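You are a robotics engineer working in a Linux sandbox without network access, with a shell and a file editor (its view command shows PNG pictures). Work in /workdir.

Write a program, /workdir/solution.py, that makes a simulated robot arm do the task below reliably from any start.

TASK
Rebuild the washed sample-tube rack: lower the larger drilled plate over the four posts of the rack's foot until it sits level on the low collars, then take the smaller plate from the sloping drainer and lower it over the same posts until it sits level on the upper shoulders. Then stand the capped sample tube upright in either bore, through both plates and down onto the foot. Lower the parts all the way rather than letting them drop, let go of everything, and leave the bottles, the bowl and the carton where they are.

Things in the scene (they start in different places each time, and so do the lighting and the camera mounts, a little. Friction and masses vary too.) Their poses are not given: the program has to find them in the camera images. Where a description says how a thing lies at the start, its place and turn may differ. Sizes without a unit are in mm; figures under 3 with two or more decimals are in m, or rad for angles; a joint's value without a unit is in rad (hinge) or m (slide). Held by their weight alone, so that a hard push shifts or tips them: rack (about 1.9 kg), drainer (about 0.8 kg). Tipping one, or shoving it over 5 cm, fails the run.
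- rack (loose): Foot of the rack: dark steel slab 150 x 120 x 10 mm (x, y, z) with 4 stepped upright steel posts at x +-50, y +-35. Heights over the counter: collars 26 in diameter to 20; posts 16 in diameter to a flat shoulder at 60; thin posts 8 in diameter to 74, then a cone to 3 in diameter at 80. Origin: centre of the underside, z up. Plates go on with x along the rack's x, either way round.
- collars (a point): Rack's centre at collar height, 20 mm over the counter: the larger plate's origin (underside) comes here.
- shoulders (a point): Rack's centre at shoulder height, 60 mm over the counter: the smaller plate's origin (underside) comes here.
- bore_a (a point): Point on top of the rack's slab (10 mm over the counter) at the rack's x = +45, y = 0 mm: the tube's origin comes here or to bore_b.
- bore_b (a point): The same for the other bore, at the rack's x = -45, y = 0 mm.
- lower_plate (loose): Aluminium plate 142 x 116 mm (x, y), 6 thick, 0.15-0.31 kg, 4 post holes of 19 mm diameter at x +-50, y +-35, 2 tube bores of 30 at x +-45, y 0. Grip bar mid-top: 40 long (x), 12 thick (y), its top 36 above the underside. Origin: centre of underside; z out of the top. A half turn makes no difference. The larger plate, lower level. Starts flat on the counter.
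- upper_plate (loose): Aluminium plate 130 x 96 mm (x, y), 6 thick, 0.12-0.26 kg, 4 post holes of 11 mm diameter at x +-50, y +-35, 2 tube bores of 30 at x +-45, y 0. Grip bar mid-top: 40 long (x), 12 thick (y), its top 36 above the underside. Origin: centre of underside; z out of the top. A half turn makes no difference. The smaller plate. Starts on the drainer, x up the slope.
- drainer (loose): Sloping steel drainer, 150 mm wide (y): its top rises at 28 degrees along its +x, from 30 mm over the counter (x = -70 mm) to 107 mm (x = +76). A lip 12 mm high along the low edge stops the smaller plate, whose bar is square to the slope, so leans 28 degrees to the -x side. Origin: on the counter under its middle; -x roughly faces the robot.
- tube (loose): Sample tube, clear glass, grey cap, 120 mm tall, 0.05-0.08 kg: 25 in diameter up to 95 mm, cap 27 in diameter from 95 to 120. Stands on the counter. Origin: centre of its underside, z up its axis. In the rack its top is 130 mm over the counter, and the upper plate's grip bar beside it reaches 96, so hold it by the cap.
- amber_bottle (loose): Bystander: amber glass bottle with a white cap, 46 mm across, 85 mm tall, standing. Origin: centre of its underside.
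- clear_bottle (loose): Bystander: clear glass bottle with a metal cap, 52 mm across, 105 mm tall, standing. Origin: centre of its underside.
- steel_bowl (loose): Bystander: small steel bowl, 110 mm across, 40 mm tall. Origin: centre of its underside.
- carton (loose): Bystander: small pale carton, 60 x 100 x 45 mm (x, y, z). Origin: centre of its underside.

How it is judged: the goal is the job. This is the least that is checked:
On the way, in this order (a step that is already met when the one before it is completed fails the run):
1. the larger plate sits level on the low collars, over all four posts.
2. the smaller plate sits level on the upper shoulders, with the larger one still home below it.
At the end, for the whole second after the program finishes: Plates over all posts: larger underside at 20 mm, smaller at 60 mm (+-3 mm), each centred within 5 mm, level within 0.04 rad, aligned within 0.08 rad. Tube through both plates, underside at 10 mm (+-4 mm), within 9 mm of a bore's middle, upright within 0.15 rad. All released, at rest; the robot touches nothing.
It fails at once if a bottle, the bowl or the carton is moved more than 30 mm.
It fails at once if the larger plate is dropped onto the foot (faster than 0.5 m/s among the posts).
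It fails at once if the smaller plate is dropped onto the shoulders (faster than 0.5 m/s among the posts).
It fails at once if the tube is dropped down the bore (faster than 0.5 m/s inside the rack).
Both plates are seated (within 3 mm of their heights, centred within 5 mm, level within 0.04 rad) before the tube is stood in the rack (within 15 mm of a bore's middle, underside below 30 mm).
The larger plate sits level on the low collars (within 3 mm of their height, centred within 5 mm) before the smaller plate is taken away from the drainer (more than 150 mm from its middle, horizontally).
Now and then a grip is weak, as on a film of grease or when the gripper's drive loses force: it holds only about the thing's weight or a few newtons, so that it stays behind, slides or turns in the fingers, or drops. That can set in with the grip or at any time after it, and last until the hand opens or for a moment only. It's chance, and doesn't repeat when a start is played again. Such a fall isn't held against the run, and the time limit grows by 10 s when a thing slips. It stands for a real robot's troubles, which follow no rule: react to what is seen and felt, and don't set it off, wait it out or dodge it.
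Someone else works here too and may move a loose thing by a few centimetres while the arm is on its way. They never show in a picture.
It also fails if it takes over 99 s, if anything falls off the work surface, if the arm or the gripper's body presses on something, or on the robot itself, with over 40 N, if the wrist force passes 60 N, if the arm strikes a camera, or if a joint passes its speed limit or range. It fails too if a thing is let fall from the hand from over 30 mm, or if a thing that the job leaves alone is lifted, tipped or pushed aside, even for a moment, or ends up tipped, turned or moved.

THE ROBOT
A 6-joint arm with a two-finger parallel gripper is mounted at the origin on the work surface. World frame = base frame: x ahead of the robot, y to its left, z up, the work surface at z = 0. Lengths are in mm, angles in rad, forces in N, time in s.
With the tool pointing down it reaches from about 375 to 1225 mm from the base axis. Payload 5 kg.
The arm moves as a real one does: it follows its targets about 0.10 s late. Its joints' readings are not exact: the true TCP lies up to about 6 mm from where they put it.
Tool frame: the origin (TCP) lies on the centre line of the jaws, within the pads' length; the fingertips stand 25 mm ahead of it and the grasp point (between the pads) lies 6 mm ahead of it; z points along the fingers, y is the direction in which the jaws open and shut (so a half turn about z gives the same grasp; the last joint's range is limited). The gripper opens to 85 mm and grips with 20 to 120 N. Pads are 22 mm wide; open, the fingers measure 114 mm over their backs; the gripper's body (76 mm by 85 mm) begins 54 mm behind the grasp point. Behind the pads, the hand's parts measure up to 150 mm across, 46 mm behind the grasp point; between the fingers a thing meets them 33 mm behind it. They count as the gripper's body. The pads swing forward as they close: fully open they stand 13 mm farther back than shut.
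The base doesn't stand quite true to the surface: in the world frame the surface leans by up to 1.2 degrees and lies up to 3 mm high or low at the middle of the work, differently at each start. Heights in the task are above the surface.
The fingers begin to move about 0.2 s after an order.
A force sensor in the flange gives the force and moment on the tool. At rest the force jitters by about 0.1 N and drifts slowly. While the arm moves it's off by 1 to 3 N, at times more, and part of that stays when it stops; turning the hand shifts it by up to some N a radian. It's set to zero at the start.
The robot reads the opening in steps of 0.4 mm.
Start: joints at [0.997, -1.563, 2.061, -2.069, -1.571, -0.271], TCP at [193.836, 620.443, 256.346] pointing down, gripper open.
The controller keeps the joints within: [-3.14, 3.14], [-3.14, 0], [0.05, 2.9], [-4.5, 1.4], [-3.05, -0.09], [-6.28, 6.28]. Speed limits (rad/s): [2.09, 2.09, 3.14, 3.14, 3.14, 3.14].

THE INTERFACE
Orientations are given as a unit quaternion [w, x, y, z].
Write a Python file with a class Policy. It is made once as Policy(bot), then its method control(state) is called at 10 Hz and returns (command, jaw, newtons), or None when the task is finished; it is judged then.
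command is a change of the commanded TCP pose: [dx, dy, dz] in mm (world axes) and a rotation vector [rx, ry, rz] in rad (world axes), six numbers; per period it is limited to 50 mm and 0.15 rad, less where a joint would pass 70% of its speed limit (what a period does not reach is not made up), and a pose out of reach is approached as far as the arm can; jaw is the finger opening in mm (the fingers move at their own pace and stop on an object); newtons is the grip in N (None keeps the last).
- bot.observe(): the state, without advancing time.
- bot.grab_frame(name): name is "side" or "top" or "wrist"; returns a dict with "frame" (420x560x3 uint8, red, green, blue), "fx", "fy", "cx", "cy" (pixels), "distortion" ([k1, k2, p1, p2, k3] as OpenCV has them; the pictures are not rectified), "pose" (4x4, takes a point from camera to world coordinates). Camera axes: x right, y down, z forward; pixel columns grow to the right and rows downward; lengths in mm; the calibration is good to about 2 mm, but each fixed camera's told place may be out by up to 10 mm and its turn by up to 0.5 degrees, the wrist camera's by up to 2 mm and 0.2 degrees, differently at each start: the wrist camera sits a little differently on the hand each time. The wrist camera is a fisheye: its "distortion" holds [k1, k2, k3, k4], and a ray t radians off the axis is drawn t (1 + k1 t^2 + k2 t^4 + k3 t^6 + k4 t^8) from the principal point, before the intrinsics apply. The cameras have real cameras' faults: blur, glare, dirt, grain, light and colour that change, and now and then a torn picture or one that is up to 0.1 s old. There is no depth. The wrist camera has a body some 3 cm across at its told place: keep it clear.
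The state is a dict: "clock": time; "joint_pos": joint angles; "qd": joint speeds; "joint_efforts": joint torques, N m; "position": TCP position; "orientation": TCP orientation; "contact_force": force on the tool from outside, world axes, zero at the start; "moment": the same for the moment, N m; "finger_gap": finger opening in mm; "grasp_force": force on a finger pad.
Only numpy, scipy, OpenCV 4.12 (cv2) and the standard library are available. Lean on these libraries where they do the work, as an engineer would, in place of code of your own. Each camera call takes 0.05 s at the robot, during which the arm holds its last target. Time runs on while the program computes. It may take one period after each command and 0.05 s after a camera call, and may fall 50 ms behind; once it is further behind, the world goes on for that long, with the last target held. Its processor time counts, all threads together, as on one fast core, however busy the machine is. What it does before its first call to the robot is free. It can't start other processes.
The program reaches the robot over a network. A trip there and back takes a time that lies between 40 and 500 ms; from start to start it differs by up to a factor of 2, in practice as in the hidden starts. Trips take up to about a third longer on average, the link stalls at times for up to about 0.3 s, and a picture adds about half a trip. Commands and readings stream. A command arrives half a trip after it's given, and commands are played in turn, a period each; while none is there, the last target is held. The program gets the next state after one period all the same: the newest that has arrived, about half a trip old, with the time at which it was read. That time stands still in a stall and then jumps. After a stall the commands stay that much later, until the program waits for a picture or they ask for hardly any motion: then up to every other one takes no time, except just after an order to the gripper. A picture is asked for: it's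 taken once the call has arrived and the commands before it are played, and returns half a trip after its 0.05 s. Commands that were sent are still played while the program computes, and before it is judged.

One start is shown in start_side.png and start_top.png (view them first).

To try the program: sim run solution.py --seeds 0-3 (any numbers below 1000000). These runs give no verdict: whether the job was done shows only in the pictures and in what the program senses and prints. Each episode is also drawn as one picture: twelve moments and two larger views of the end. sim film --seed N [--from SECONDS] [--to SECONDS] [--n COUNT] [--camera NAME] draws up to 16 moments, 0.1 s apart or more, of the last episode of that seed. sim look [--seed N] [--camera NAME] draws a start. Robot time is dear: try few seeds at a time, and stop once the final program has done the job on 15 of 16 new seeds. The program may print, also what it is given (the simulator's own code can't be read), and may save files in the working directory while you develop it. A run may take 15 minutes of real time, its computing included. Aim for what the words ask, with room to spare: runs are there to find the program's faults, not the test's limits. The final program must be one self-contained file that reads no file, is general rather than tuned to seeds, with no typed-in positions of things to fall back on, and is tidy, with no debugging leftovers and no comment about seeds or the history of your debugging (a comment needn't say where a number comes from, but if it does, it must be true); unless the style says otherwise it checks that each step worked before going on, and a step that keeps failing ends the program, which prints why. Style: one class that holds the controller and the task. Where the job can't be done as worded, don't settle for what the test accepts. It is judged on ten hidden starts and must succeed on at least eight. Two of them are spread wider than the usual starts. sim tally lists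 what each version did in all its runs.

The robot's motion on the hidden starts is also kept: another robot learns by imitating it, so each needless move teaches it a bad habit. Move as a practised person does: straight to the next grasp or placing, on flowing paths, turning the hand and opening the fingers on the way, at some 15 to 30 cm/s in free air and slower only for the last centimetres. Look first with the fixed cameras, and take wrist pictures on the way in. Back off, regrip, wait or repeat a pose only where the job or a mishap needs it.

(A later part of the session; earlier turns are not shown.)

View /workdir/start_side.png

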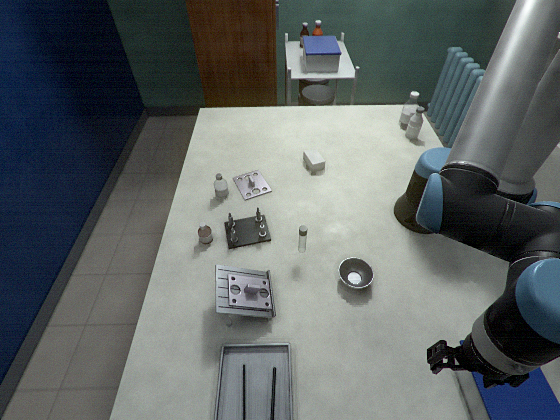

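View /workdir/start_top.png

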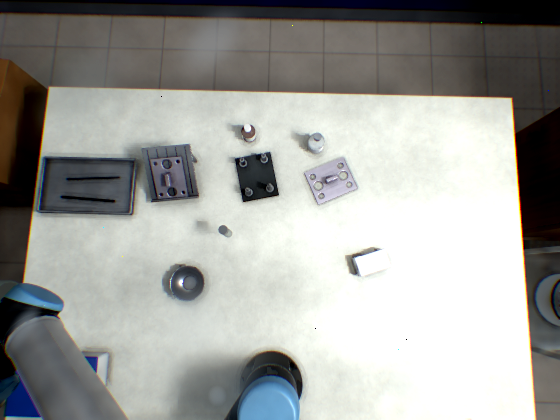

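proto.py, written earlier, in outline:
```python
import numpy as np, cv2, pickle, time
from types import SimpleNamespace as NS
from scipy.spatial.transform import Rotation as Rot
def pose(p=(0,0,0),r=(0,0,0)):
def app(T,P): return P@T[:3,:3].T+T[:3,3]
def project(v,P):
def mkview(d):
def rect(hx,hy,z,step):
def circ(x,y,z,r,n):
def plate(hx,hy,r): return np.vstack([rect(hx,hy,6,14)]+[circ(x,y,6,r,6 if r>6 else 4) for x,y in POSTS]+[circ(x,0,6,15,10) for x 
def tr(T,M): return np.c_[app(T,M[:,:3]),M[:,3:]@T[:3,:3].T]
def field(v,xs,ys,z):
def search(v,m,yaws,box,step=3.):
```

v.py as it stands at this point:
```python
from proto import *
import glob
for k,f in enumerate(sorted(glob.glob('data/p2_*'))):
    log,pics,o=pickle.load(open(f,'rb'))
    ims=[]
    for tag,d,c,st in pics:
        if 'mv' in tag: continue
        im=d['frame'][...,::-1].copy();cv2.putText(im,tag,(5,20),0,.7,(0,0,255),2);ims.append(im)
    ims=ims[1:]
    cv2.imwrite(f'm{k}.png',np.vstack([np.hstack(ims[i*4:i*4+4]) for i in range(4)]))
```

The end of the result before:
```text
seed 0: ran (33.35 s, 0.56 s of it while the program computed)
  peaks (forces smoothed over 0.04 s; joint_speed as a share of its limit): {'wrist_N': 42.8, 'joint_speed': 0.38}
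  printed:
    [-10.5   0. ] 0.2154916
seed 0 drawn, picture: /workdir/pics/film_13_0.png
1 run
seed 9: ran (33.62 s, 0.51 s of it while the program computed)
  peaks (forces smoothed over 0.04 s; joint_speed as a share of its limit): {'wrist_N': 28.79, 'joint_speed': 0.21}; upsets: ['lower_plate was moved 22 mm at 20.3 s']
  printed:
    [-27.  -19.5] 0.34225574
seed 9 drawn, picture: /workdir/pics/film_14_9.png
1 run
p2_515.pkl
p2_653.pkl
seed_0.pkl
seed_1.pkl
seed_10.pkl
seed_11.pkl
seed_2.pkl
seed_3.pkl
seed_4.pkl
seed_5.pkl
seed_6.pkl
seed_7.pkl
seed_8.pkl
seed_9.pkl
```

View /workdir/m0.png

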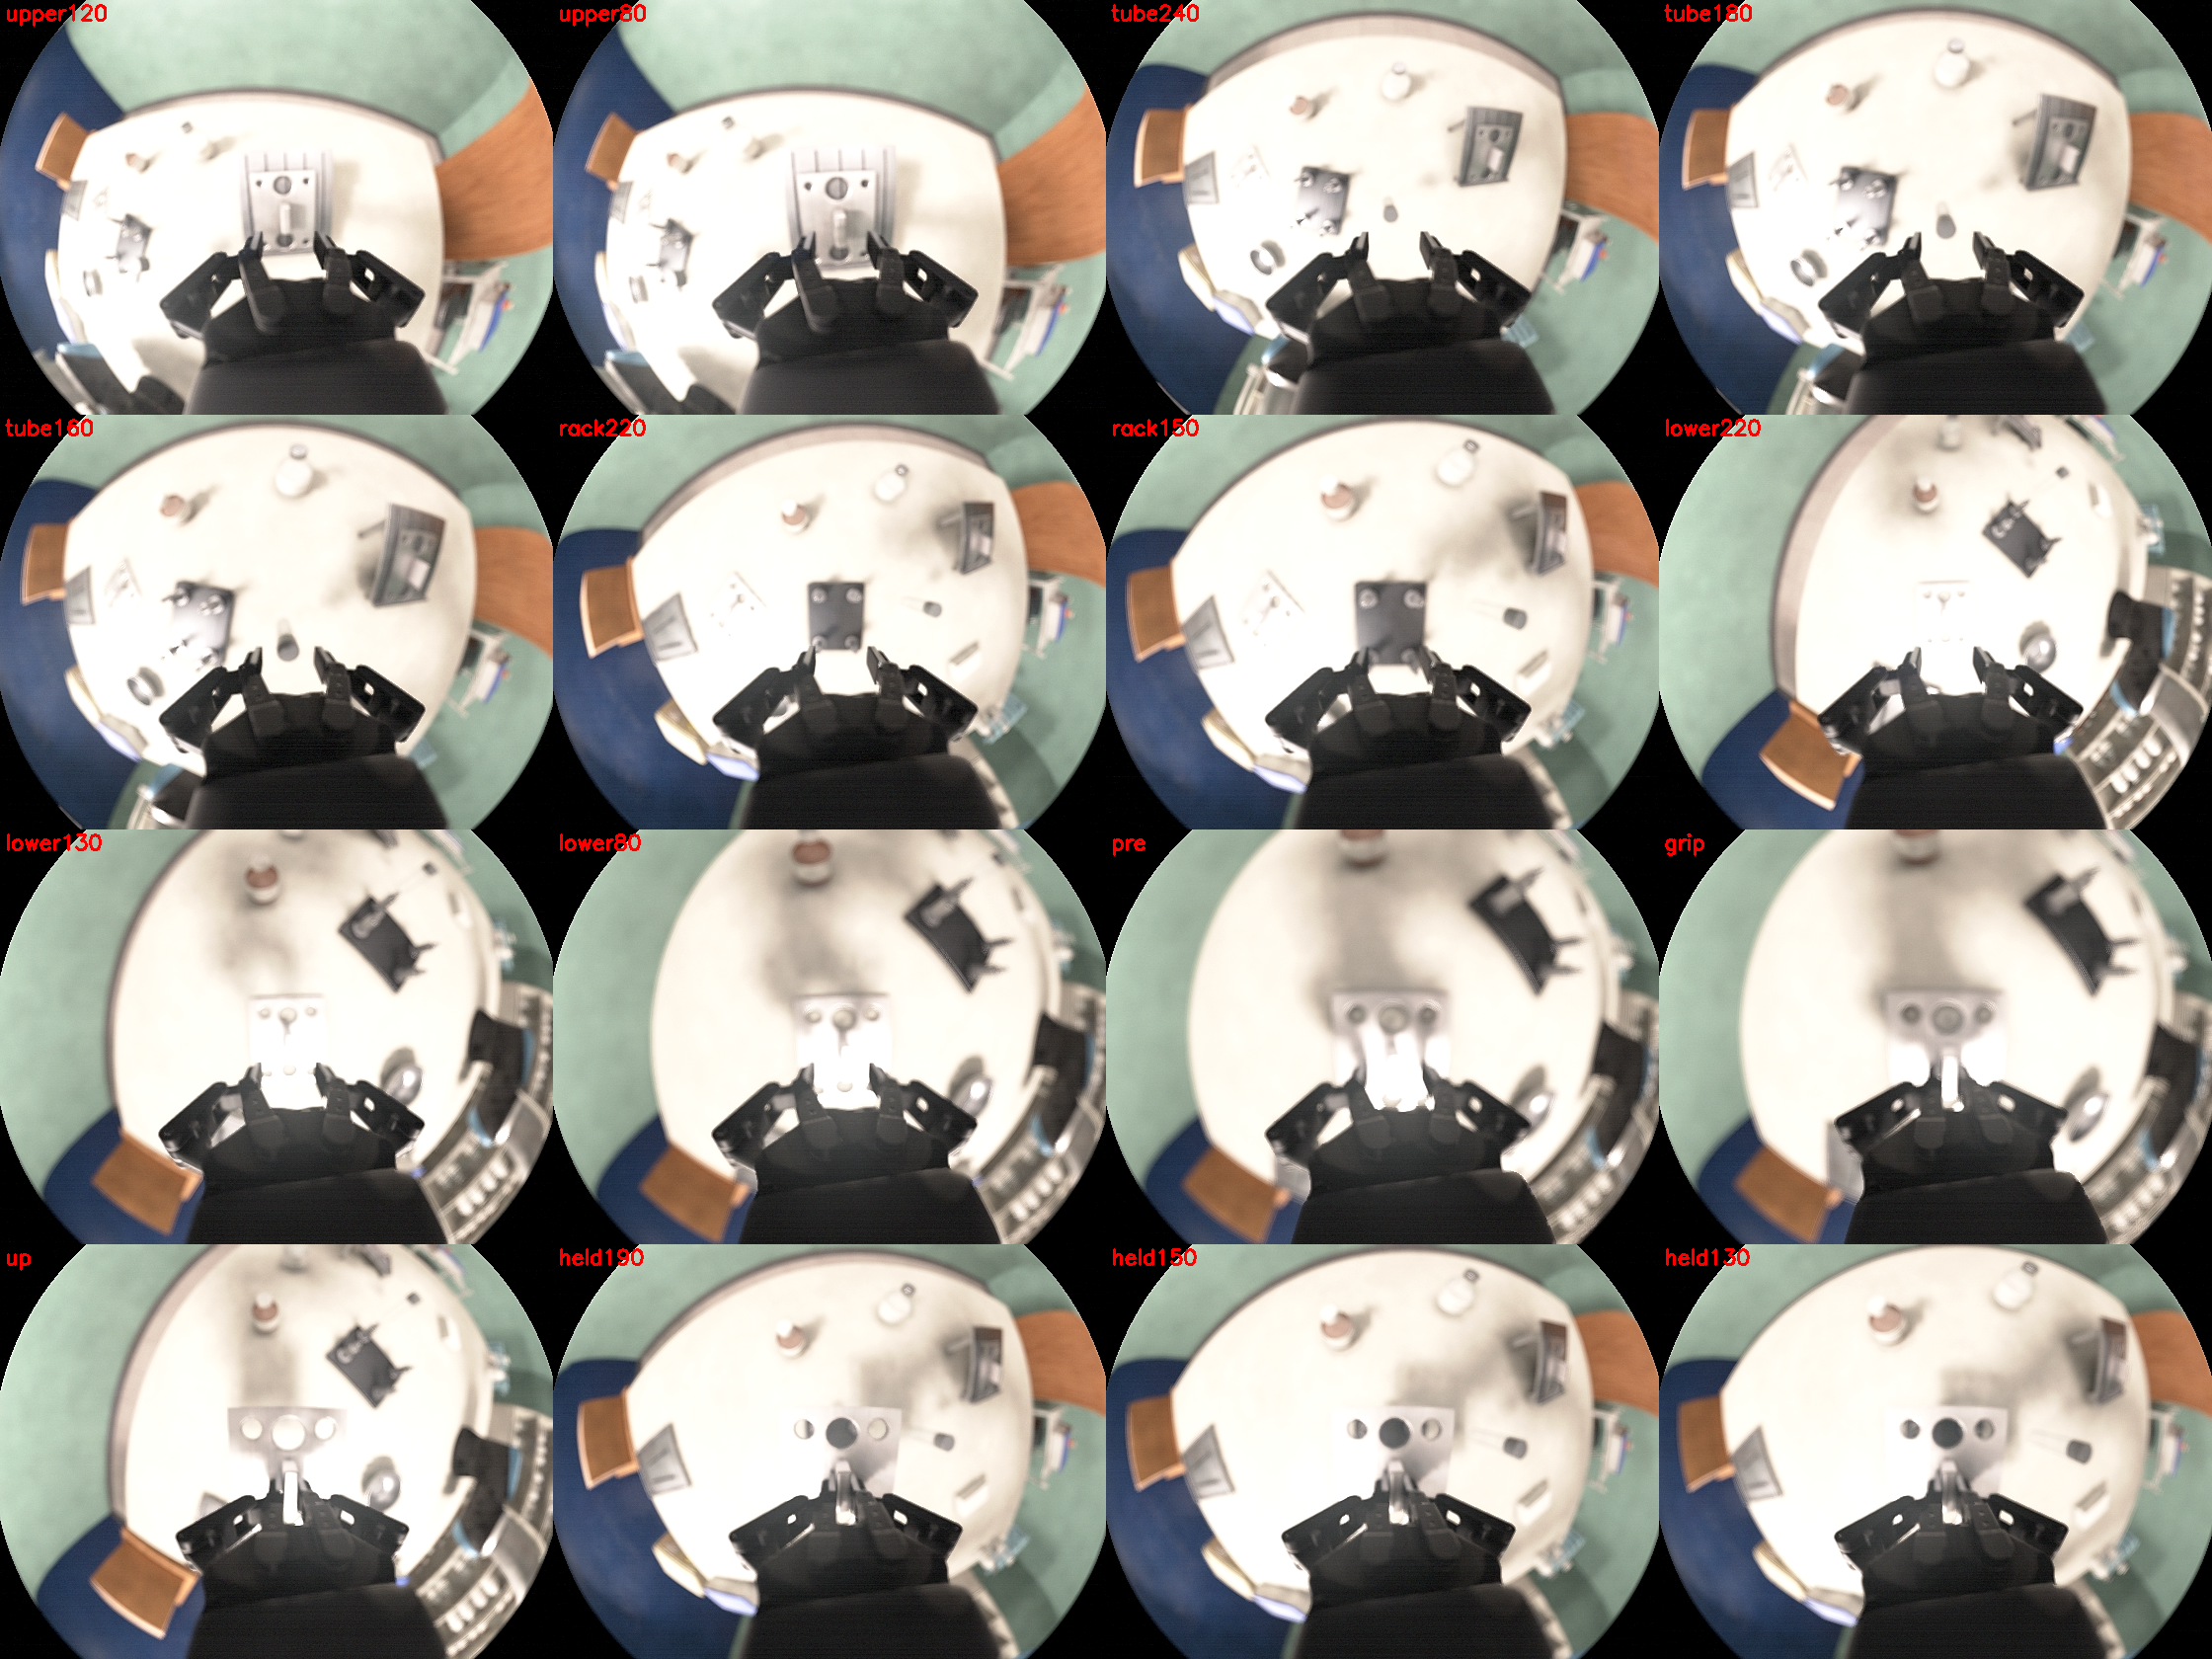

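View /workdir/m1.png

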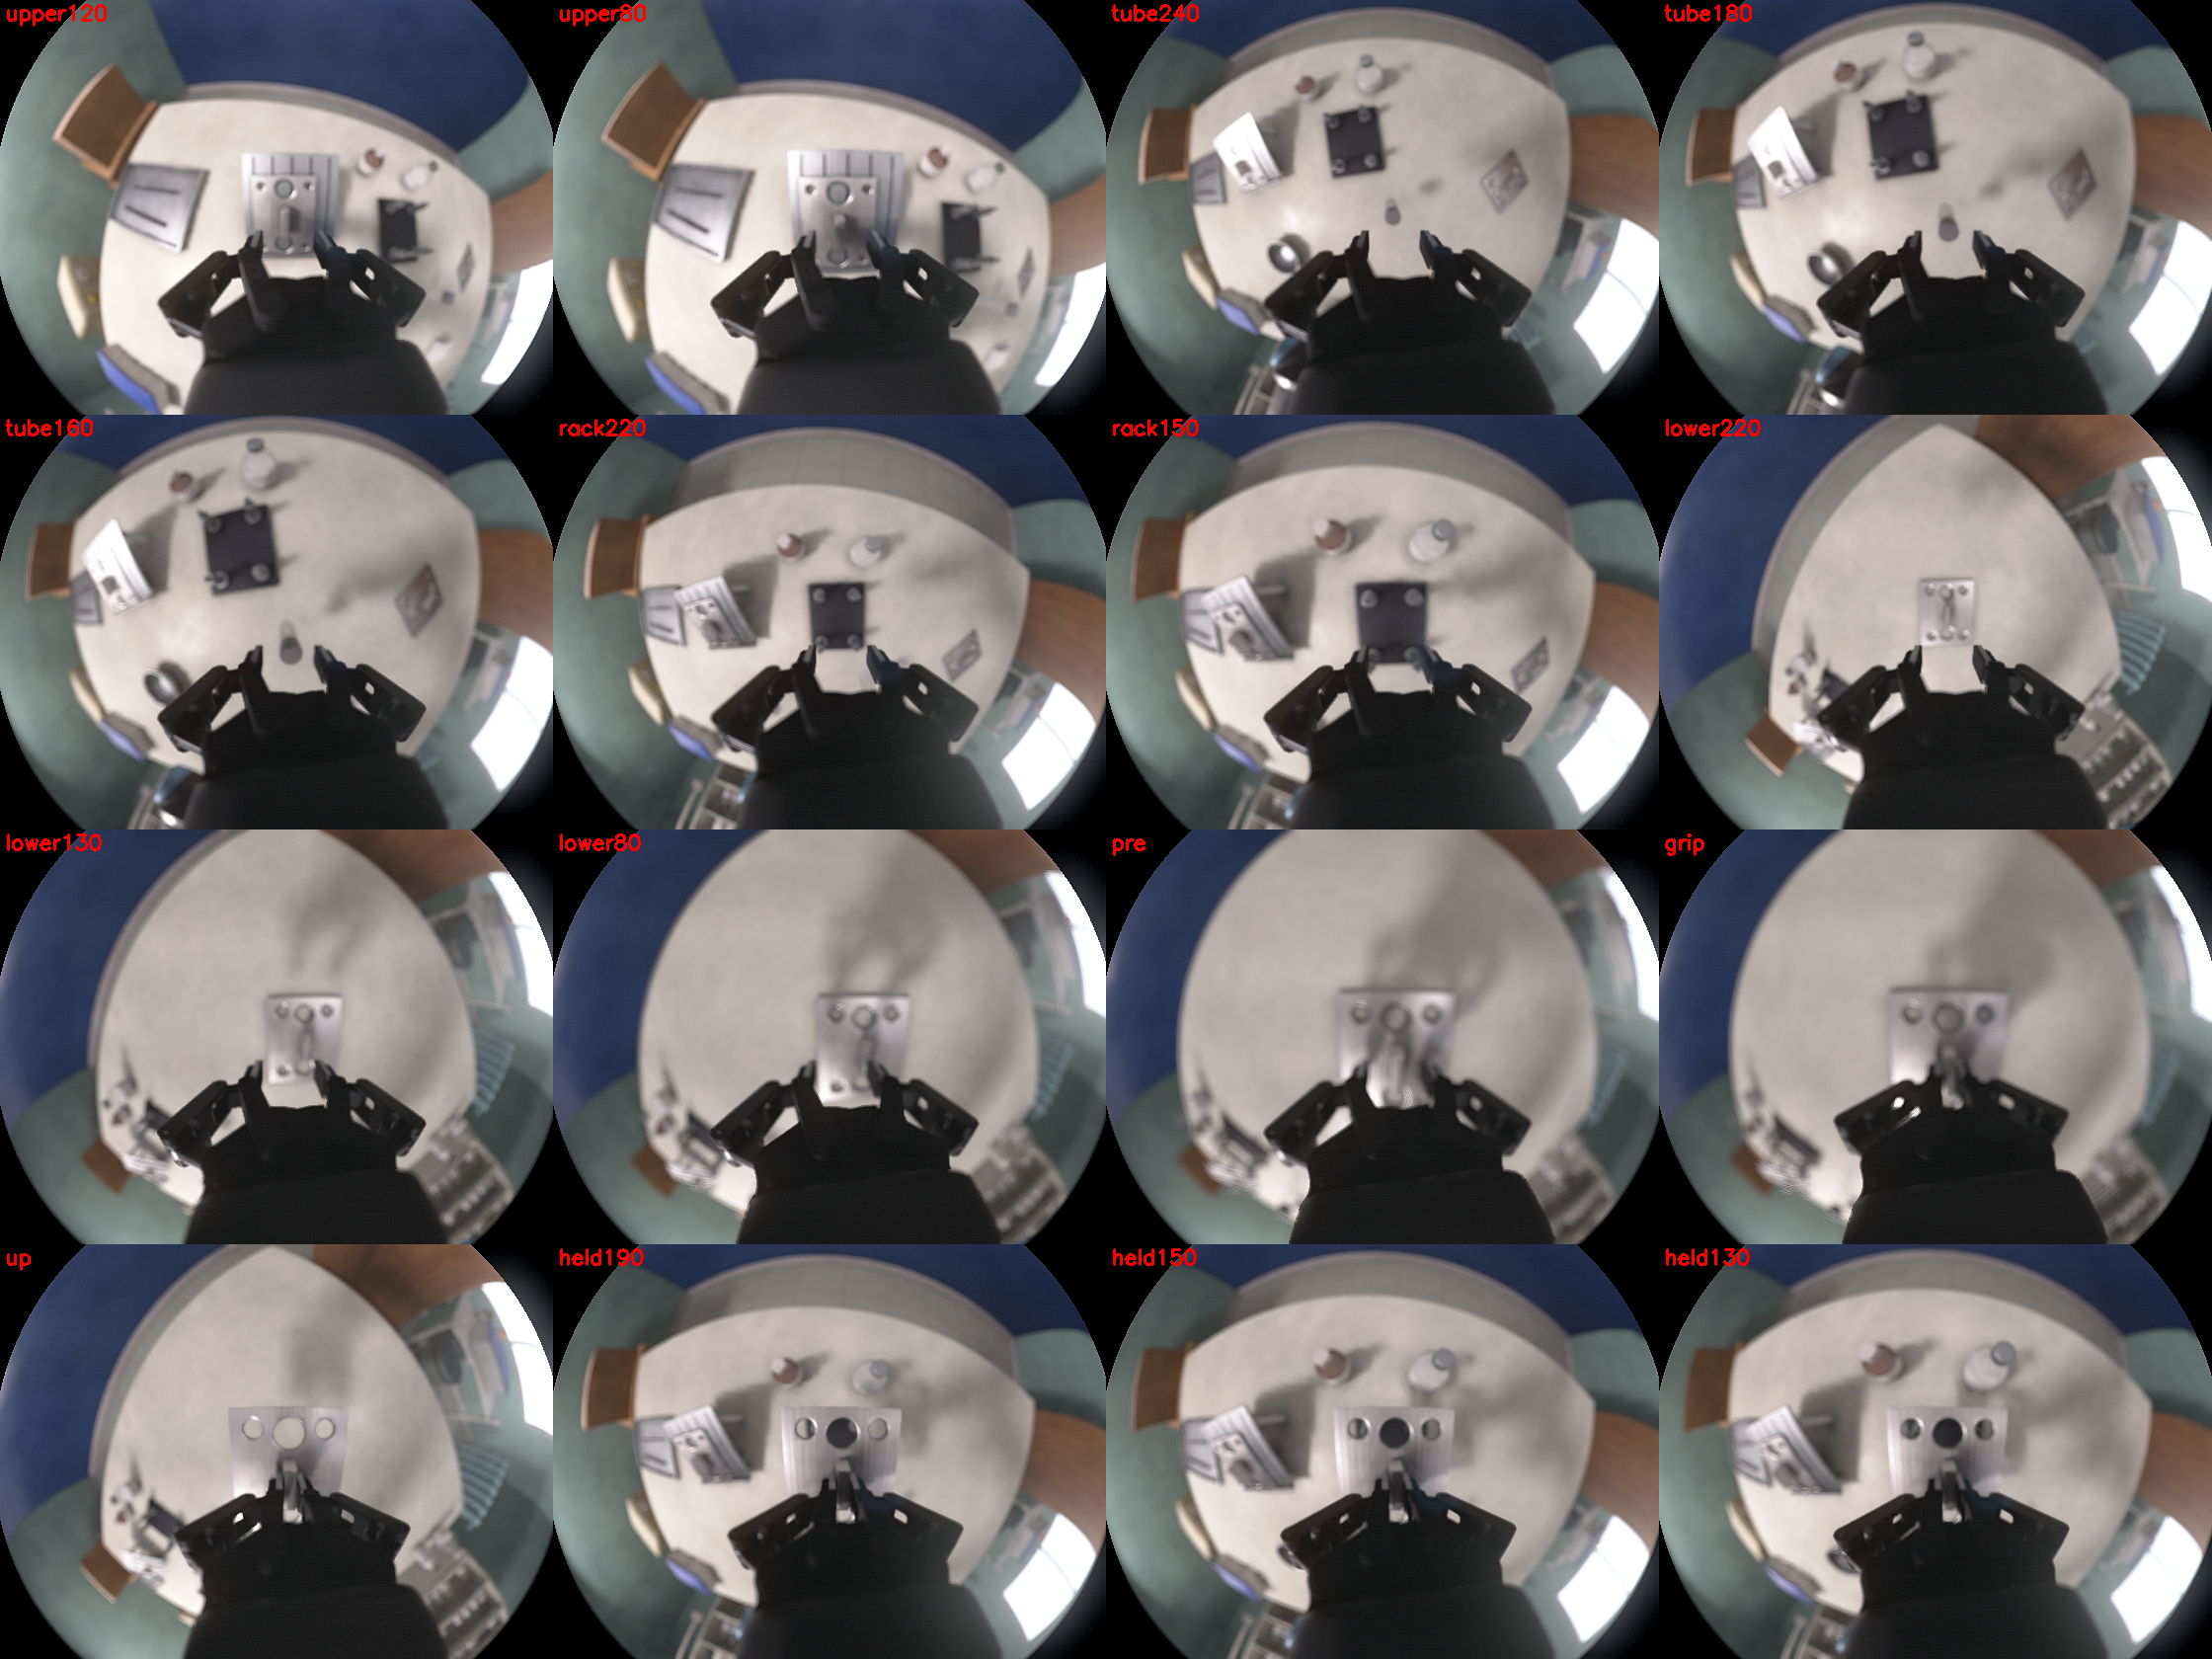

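```bash
cd /workdir; cat > v.py <<'E'
from proto import *
import glob
ims=[]
for k,f in enumerate(sorted(glob.glob('data/p2_*'))):
    log,pics,o=pickle.load(open(f,'rb'))
    for tag,d,c,st in pics:
        X=np.linalg.inv(c)@d['pose']
        if k==0:print(tag,st['clock'],X[:3,3],st['position']-c[:3,3])
        if tag in('upper80','rack150','lower80','held190','tube160','up'):
            ims.append(cv2.resize(d['frame'][140:280,220:360,::-1],None,fx=3.5,fy=3.5,interpolation=cv2.INTER_CUBIC))
    print(X.round(4).tolist())
    i0=[i for i,l in enumerate(log) if l[2]==0][0]
    for st,c,j in log[i0-3:i0+(75 if k==0 else 40)]:
        print(round(st['clock'],2),round(c[2,3],1),st['position']-c[:3,3],st['contact_force'],st['moment'],round(st['finger_gap'],1),round(st['grasp_force'],1))
cv2.imwrite(f'm.png',np.vstack([np.hstack(ims[i*4:i*4+4]) for i in range(3)]))
E
python3 v.py
```

View /workdir/m.png

```text
upper200mv 7.3167 [  66.88  -10.46 -118.35] [-0.08  0.18 -0.01]
upper200 7.6833 [  67.04   -9.52 -118.25] [ 0. -0.  0.]
upper120 8.7583 [  66.97   -9.56 -118.23] [-0.01  0.02 -0.04]
upper80 9.65 [  67.     -9.55 -118.22] [-0.01  0.02 -0.03]
tube240mv 12.425 [  66.53   -6.56 -118.73] [ 0.11 -0.65  0.02]
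tube240 12.7917 [  67.04   -9.54 -118.26] [0. 0. 0.]
tube180 13.7667 [  66.99   -9.54 -118.21] [-0.02  0.01 -0.03]
tube160 14.5333 [  67.01   -9.54 -118.23] [-0.01  0.01 -0.02]
rack220mv 16.6167 [  67.78   -6.55 -118.65] [-0.05 -0.57  0.05]
rack220 16.9833 [  67.04   -9.54 -118.25] [-0.  0.  0.]
rack150 18.05 [  66.99   -9.52 -118.21] [-0.02  0.   -0.03]
lower220mv 20.7167 [  68.98   -8.33 -118.25] [-0.16 -0.47 -0.01]
lower220 21.0917 [  67.03   -9.53 -118.25] [-0.  0. -0.]
lower130 22.2667 [  67.04   -9.48 -118.19] [-0.02 -0.   -0.03]
lower80 23.2333 [  67.04   -9.47 -118.2 ] [-0.02 -0.   -0.03]
pre 23.9 [  67.63  -10.23 -122.85] [-0.   -0.06  0.69]
grip 25.3417 [  67.26  -10.3  -119.41] [1.09 0.21 1.08]
up 27.9583 [  67.01   -9.44 -118.09] [-0.14 -0.02 -0.17]
held190 30.375 [  66.99   -9.81 -118.08] [-0.14  0.03 -0.16]
held150 31.25 [  66.89   -9.52 -118.04] [-0.16  0.04 -0.17]
held130 32.0167 [  66.89   -9.52 -118.06] [-0.16  0.04 -0.15]
[[-0.0005, -0.9647, -0.2633, 66.8939], [1.0, -0.0004, -0.0003, -9.518], [0.0002, -0.2633, 0.9647, -118.061], [0.0, 0.0, 0.0, 1.0]]
23.53 54.1 [ 4.97  0.07 18.07] [  2.57 -10.94   0.04] [-0.4  -0.11 -0.12] 49.8 0.0
23.62 44.2 [ 5.02  0.04 18.58] [  3.02 -11.65   0.49] [-0.41 -0.09 -0.11] 49.8 0.0
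23.73 40.0 [ 2.89  0.01 10.87] [  2.22 -11.85   0.27] [-0.4  -0.09 -0.11] 49.8 0.0
24.0 40.0 [-0.1  -0.03 -0.04] [  2.1  -11.59  -0.16] [-0.4  -0.08 -0.11] 49.8 0.0
24.06 40.0 [-0.05 -0.01 -0.05] [  2.34 -11.57  -0.21] [-0.39 -0.09 -0.11] 49.8 0.0
24.06 40.0 [-0.05 -0.01 -0.05] [  2.34 -11.57  -0.21] [-0.39 -0.09 -0.11] 49.8 0.0
24.06 40.0 [-0.05 -0.01 -0.05] [  2.34 -11.57  -0.21] [-0.39 -0.09 -0.11] 49.8 0.0
24.4 40.0 [0.96 0.2  0.84] [ -2.46 -14.45  18.3 ] [-0.92  0.91 -0.12] 18.2 12.9
24.5 40.0 [1.09 0.21 1.08] [  0.04 -12.82  16.65] [-0.48  0.34 -0.14] 11.0 66.8
24.59 40.0 [1.09 0.21 1.08] [  0.72 -12.65  17.49] [-0.51  0.17 -0.13] 11.0 66.9
24.7 40.0 [1.09 0.21 1.08] [  0.5  -12.65  16.83] [-0.52  0.17 -0.14] 11.0 66.9
24.79 40.0 [1.09 0.21 1.08] [  0.56 -12.84  17.11] [-0.52  0.16 -0.13] 11.0 66.9
24.89 40.0 [1.1  0.21 1.08] [  0.71 -12.53  17.06] [-0.51  0.15 -0.12] 11.0 66.9
25.0 40.0 [1.09 0.21 1.08] [  0.4  -12.57  17.13] [-0.52  0.16 -0.13] 11.0 66.9
25.1 40.0 [1.09 0.21 1.08] [  0.43 -12.92  17.17] [-0.51  0.17 -0.13] 11.0 66.9
25.43 39.7 [1.09 0.21 1.38] [  0.61 -12.61  17.28] [-0.51  0.16 -0.13] 11.0 66.9
25.54 39.4 [1.11 0.22 1.64] [ -4.13 -14.18  25.75] [-0.92  1.43 -0.13] 11.0 68.5
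25.64 39.1 [1.26 0.26 1.89] [ -4.91 -13.89  30.14] [-0.92  1.7  -0.13] 11.0 69.5
25.74 38.8 [1.47 0.32 2.15] [ -5.79 -14.13  35.86] [-0.98  2.09 -0.14] 11.0 70.5
25.84 38.8 [1.69 0.37 2.11] [ -7.33 -14.52  41.07] [-1.06  2.46 -0.14] 11.0 71.4
25.94 38.8 [1.82 0.41 2.1 ] [ -7.36 -14.7   41.7 ] [-1.09  2.56 -0.14] 11.0 71.6
26.04 38.8 [1.83 0.41 2.1 ] [ -7.43 -14.73  42.01] [-1.1   2.57 -0.14] 11.0 71.6
26.14 38.8 [1.83 0.41 2.1 ] [ -7.37 -14.59  41.64] [-1.09  2.55 -0.13] 11.0 71.5
26.24 41.8 [ 1.83  0.41 -0.87] [ -7.4  -14.59  41.64] [-1.08  2.52 -0.14] 11.0 71.5
26.33 50.0 [ 1.28  0.27 -8.78] [  3.49 -11.77   1.94] [-0.22 -0.5  -0.12] 11.0 64.0
26.43 62.4 [ -0.21  -0.06 -18.07] [  2.16 -12.53  -2.95] [-0.41 -0.03 -0.11] 11.0 62.2
26.53 78.0 [ -0.3   -0.08 -24.66] [  2.63 -11.23  -3.31] [-0.4  -0.07 -0.12] 11.0 62.2
26.64 95.7 [ -0.22  -0.06 -28.01] [  2.14 -10.81  -2.53] [-0.39 -0.09 -0.11] 11.0 62.2
26.74 114.4 [ -0.13  -0.03 -30.52] [  1.77 -12.18  -2.57] [-0.4  -0.1  -0.11] 11.0 62.2
26.84 133.1 [ -0.06  -0.01 -31.29] [  0.22 -11.75  -2.33] [-0.4  -0.08 -0.12] 11.0 62.2
26.92 150.8 [ -0.01   0.   -34.98] [  2.31 -10.92  -2.7 ] [-0.39 -0.09 -0.11] 11.0 62.2
26.92 166.4 [ -0.01   0.   -50.56] [  2.31 -10.92  -2.7 ] [-0.39 -0.09 -0.11] 11.0 62.2
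27.13 178.8 [  0.42   0.13 -29.98] [  2.78 -11.64  -0.01] [-0.38 -0.13 -0.11] 11.0 62.2
27.24 187.0 [ -0.12  -0.02 -35.32] [  2.25 -11.27  -4.82] [-0.4  -0.06 -0.1 ] 11.0 62.2
27.34 190.0 [ -0.36  -0.09 -27.67] [  2.46 -10.7   -2.31] [-0.38 -0.08 -0.12] 11.0 62.2
27.44 190.0 [ -0.03   0.   -14.81] [  2.18 -11.7   -1.13] [-0.38 -0.1  -0.12] 11.0 62.2
27.54 190.0 [ 0.06  0.03 -5.53] [  2.8  -11.48  -1.18] [-0.39 -0.08 -0.11] 11.0 62.2
27.64 190.0 [ 0.05  0.03 -1.09] [  1.92 -11.41  -1.46] [-0.38 -0.08 -0.11] 11.0 62.2
27.74 190.0 [-0.03  0.01 -0.15] [  2.14 -11.7   -2.34] [-0.39 -0.08 -0.11] 11.0 62.2
28.07 190.0 [ 0.49  2.11 -0.18] [  2.24 -11.77  -2.45] [-0.39 -0.07 -0.12] 11.0 62.2
28.16 190.0 [ 2.12  7.52 -0.17] [  2.46 -11.25  -2.43] [-0.36 -0.09 -0.11] 11.0 62.2
28.26 190.0 [ 4.01 14.01 -0.16] [  1.66 -10.75  -2.45] [-0.32 -0.1  -0.12] 11.0 62.2
28.37 190.0 [ 5.54 19.18 -0.16] [  2.35 -10.49  -1.51] [-0.33 -0.12 -0.11] 11.0 62.2
28.42 190.0 [ 8.49 29.44 -0.24] [  1.57 -10.68  -1.21] [-0.28 -0.11 -0.11] 11.0 62.2
28.42 190.0 [13.47 46.39 -0.24] [  1.57 -10.68  -1.21] [-0.28 -0.11 -0.11] 11.0 62.2
28.42 190.0 [18.88 64.83 -0.24] [  1.57 -10.68  -1.21] [-0.28 -0.11 -0.11] 11.0 62.2
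28.77 190.0 [15.9  54.44 -0.13] [ 3.64 -8.19 -2.03] [ 0.07 -0.22 -0.12] 11.0 62.2
28.86 190.0 [19.06 65.01 -0.13] [ 3.3  -9.71 -1.56] [-0.17 -0.17 -0.11] 11.0 62.2
28.96 190.0 [20.01 68.13 -0.13] [ 3.83 -8.86 -1.18] [-0.3  -0.13 -0.1 ] 11.0 62.2
29.07 190.0 [19.74 67.1  -0.12] [  4.73 -10.02  -1.06] [-0.31 -0.14 -0.1 ] 11.0 62.2
29.17 190.0 [19.39 65.84 -0.11] [  5.77 -10.55  -1.9 ] [-0.31 -0.15 -0.1 ] 11.0 62.2
29.26 190.0 [19.   64.57 -0.11] [ 3.74 -9.61 -1.65] [-0.31 -0.15 -0.09] 11.0 62.2
29.36 190.0 [17.65 59.93 -0.1 ] [ 4.14 -9.66 -1.38] [-0.33 -0.16 -0.09] 11.0 62.2
29.47 190.0 [15.31 52.05 -0.11] [ 4.66 -8.03 -1.78] [-0.34 -0.16 -0.1 ] 11.0 62.2
29.56 190.0 [13.36 45.49 -0.12] [ 4.84 -7.91 -2.95] [-0.34 -0.14 -0.09] 11.0 62.2
29.67 190.0 [10.12 34.45 -0.1 ] [ 4.87 -7.97 -3.09] [-0.34 -0.16 -0.09] 11.0 62.2
29.77 190.0 [ 6.74 23.13 -0.13] [ 4.6  -7.08 -1.64] [-0.35 -0.14 -0.08] 11.0 62.2
29.87 190.0 [ 3.56 12.42 -0.14] [ 4.77 -7.74 -2.33] [-0.36 -0.13 -0.08] 11.0 62.2
29.96 190.0 [ 1.5   5.45 -0.15] [ 5.38 -7.08 -2.25] [-0.36 -0.15 -0.07] 11.0 62.2
30.47 185.8 [-0.14  0.03  4.  ] [ 5.5  -6.56 -2.01] [-0.25 -0.18 -0.08] 11.0 62.2
30.57 175.9 [-0.01  0.01 12.52] [ 5.24 -7.42 -1.21] [-0.25 -0.2  -0.08] 11.0 62.2
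30.67 164.1 [ 0.12 -0.01 18.57] [ 4.89 -7.19 -0.72] [-0.24 -0.19 -0.08] 11.0 62.2
30.77 154.2 [ 0.03  0.01 17.48] [ 4.81 -6.15 -1.61] [-0.24 -0.19 -0.08] 11.0 62.2
30.88 150.0 [-0.06  0.02 10.76] [ 4.84 -6.92 -1.8 ] [-0.25 -0.2  -0.08] 11.0 62.2
30.97 150.0 [-0.31  0.06  3.45] [ 4.79 -6.99 -2.34] [-0.24 -0.15 -0.07] 11.0 62.2
31.07 150.0 [-0.35  0.07  0.21] [ 5.2  -7.18 -2.18] [-0.25 -0.17 -0.08] 11.0 62.2
31.35 146.9 [-0.15  0.04  2.97] [ 5.23 -6.99 -1.85] [-0.24 -0.17 -0.08] 11.0 62.2
31.44 140.0 [-0.04  0.02  8.79] [ 5.21 -7.21 -1.11] [-0.25 -0.19 -0.09] 11.0 62.2
31.55 133.1 [ 0.02  0.01 10.99] [ 5.26 -7.05 -0.98] [-0.25 -0.17 -0.08] 11.0 62.2
31.64 130.0 [-0.06  0.02  8.12] [ 4.84 -6.61 -1.4 ] [-0.24 -0.18 -0.08] 11.0 62.2
31.74 130.0 [-0.23  0.05  2.59] [ 5.13 -6.4  -1.83] [-0.23 -0.18 -0.08] 11.0 62.2
31.85 130.0 [-0.28  0.06  0.07] [ 5.16 -6.44 -1.81] [-0.24 -0.19 -0.07] 11.0 62.2
[[-0.0005, -0.9647, -0.2632, 66.9259], [1.0, -0.0004, -0.0005, -9.5618], [0.0004, -0.2632, 0.9647, -118.0544], [0.0, 0.0, 0.0, 1.0]]
22.68 50.4 [12.79  9.   18.87] [-4.4  -1.45 -0.75] [ 0.01 -0.07  0.08] 49.8 0.0
22.78 43.0 [11.54  8.2  17.01] [-5.29 -1.04  0.64] [-0.01 -0.03  0.09] 49.8 0.0
22.88 40.0 [ 7.28  5.23 10.73] [-4.4  -0.88 -0.47] [-0.02 -0.01  0.08] 49.8 0.0
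23.19 40.0 [-0.03  0.05 -0.04] [-4.62 -1.23 -0.27] [-0.01 -0.02  0.08] 49.8 0.0
23.29 40.0 [-0.02  0.   -0.03] [-4.18 -1.27 -0.08] [-0.01 -0.03  0.09] 49.8 0.0
23.39 40.0 [-0.   -0.   -0.01] [-4.2  -1.25 -0.26] [-0.02 -0.02  0.09] 49.8 0.0
23.49 40.0 [ 0. -0. -0.] [-4.38 -1.08  0.11] [-0.02 -0.03  0.09] 36.7 0.0
23.59 40.0 [ 0.  0. -0.] [-4.37 -0.92 -0.03] [-0.02 -0.03  0.09] 21.7 0.0
23.69 40.0 [ 0.21 -0.28  0.34] [-4.55 -0.93  5.92] [-0.03  0.38  0.04] 11.0 60.1
23.79 40.0 [ 0.21 -0.3   0.36] [-4.39 -1.01  5.16] [-0.14  0.28  0.05] 11.0 60.1
23.89 40.0 [ 0.21 -0.3   0.37] [-4.43 -1.08  4.97] [-0.13  0.28  0.04] 11.0 60.1
23.99 40.0 [ 0.21 -0.3   0.36] [-4.2  -0.91  5.12] [-0.14  0.28  0.05] 11.0 60.1
24.08 40.0 [ 0.21 -0.3   0.36] [-4.3  -0.89  5.06] [-0.14  0.28  0.04] 11.0 60.1
24.19 40.0 [ 0.21 -0.3   0.36] [-4.56 -1.18  4.96] [-0.13  0.27  0.04] 11.0 60.1
24.29 40.0 [ 0.21 -0.3   0.36] [-4.27 -0.86  4.91] [-0.13  0.29  0.04] 11.0 60.1
24.59 39.7 [ 0.21 -0.3   0.66] [-4.53 -0.99  5.14] [-0.13  0.28  0.04] 11.0 60.1
24.69 39.4 [ 0.22 -0.3   0.91] [-4.69  0.19  7.1 ] [0.13 0.43 0.03] 11.0 60.3
24.79 39.1 [ 0.28 -0.36  1.08] [-4.81  0.62  9.56] [0.12 0.56 0.02] 11.0 60.7
24.89 38.8 [ 0.37 -0.48  1.26] [-5.2   0.88 13.43] [0.15 0.81 0.02] 11.0 61.3
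24.99 38.5 [ 0.49 -0.66  1.52] [-5.86  1.11 16.81] [0.25 0.95 0.04] 11.0 61.7
25.09 38.2 [ 0.61 -0.83  1.78] [-6.49  1.52 20.92] [0.39 1.1  0.06] 11.0 62.3
25.19 38.2 [ 0.76 -1.01  1.73] [-6.71  2.46 25.29] [0.56 1.25 0.07] 11.0 62.9
25.29 38.2 [ 0.9  -1.18  1.7 ] [-7.15  2.73 28.11] [0.69 1.35 0.07] 11.0 63.4
25.39 38.2 [ 0.94 -1.23  1.7 ] [-7.01  2.66 28.22] [0.69 1.36 0.08] 11.0 63.4
25.48 38.2 [ 0.95 -1.23  1.7 ] [-7.03  2.61 28.36] [0.69 1.37 0.08] 11.0 63.4
25.59 41.2 [ 0.94 -1.23 -1.28] [-7.24  2.36 28.01] [0.69 1.36 0.08] 11.0 63.4
25.69 49.4 [ 0.93 -1.2  -9.45] [-2.3  -2.58 15.22] [-0.58  0.08  0.08] 11.0 61.7
25.79 61.9 [  0.24  -0.36 -20.84] [-4.83 -1.71 -3.31] [0.  0.  0.1] 11.0 59.0
25.88 77.6 [ -0.18   0.2  -31.36] [-4.54 -1.65 -3.41] [-0.03 -0.02  0.1 ] 11.0 59.0
25.99 95.3 [ -0.17   0.19 -37.48] [-4.23 -1.13 -1.89] [-0.02 -0.02  0.09] 11.0 59.0
26.09 114.1 [ -0.12   0.13 -41.76] [-4.05 -1.58 -2.86] [-0.02 -0.03  0.09] 11.0 59.0
26.19 132.9 [ -0.06   0.07 -43.57] [-4.35 -1.24 -2.28] [-0.01 -0.02  0.09] 11.0 59.0
26.29 150.6 [ -0.02   0.02 -42.91] [-4.09 -0.9  -2.01] [-0.02 -0.02  0.08] 11.0 59.0
26.39 166.3 [  0.02  -0.02 -39.8 ] [-4.24 -1.54 -2.35] [-0.01 -0.03  0.09] 11.0 59.0
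26.49 178.8 [  0.04  -0.04 -34.22] [-4.48 -1.24 -1.02] [-0.03 -0.03  0.09] 11.0 59.0
26.59 187.0 [  0.06  -0.05 -26.18] [-4.42 -1.81 -1.6 ] [-0.02 -0.03  0.09] 11.0 59.0
26.69 190.0 [  0.07  -0.06 -15.69] [-4.6  -1.77 -1.42] [-0.01 -0.03  0.09] 11.0 59.0
26.79 190.0 [ 0.07 -0.06 -6.07] [-5.16 -2.29 -1.66] [-0.01 -0.03  0.09] 11.0 59.0
26.89 190.0 [ 0.07 -0.06 -1.26] [-4.06 -1.07 -1.2 ] [-0.03 -0.02  0.1 ] 11.0 59.0
26.99 190.0 [ 0.01  0.01 -0.13] [-4.87 -1.18 -1.82] [-0.02 -0.02  0.09] 11.0 59.0
27.09 190.0 [-0.05  0.07 -0.11] [-4.83 -1.33 -2.01] [-0.02 -0.03  0.1 ] 11.0 59.0
27.44 190.0 [-0.45 -1.47 -0.15] [-4.79 -1.26 -1.69] [-0.02 -0.03  0.09] 11.0 59.0
27.54 190.0 [-1.45 -5.67 -0.15] [-4.95 -1.75 -1.85] [-0.05 -0.02  0.09] 11.0 59.0
```

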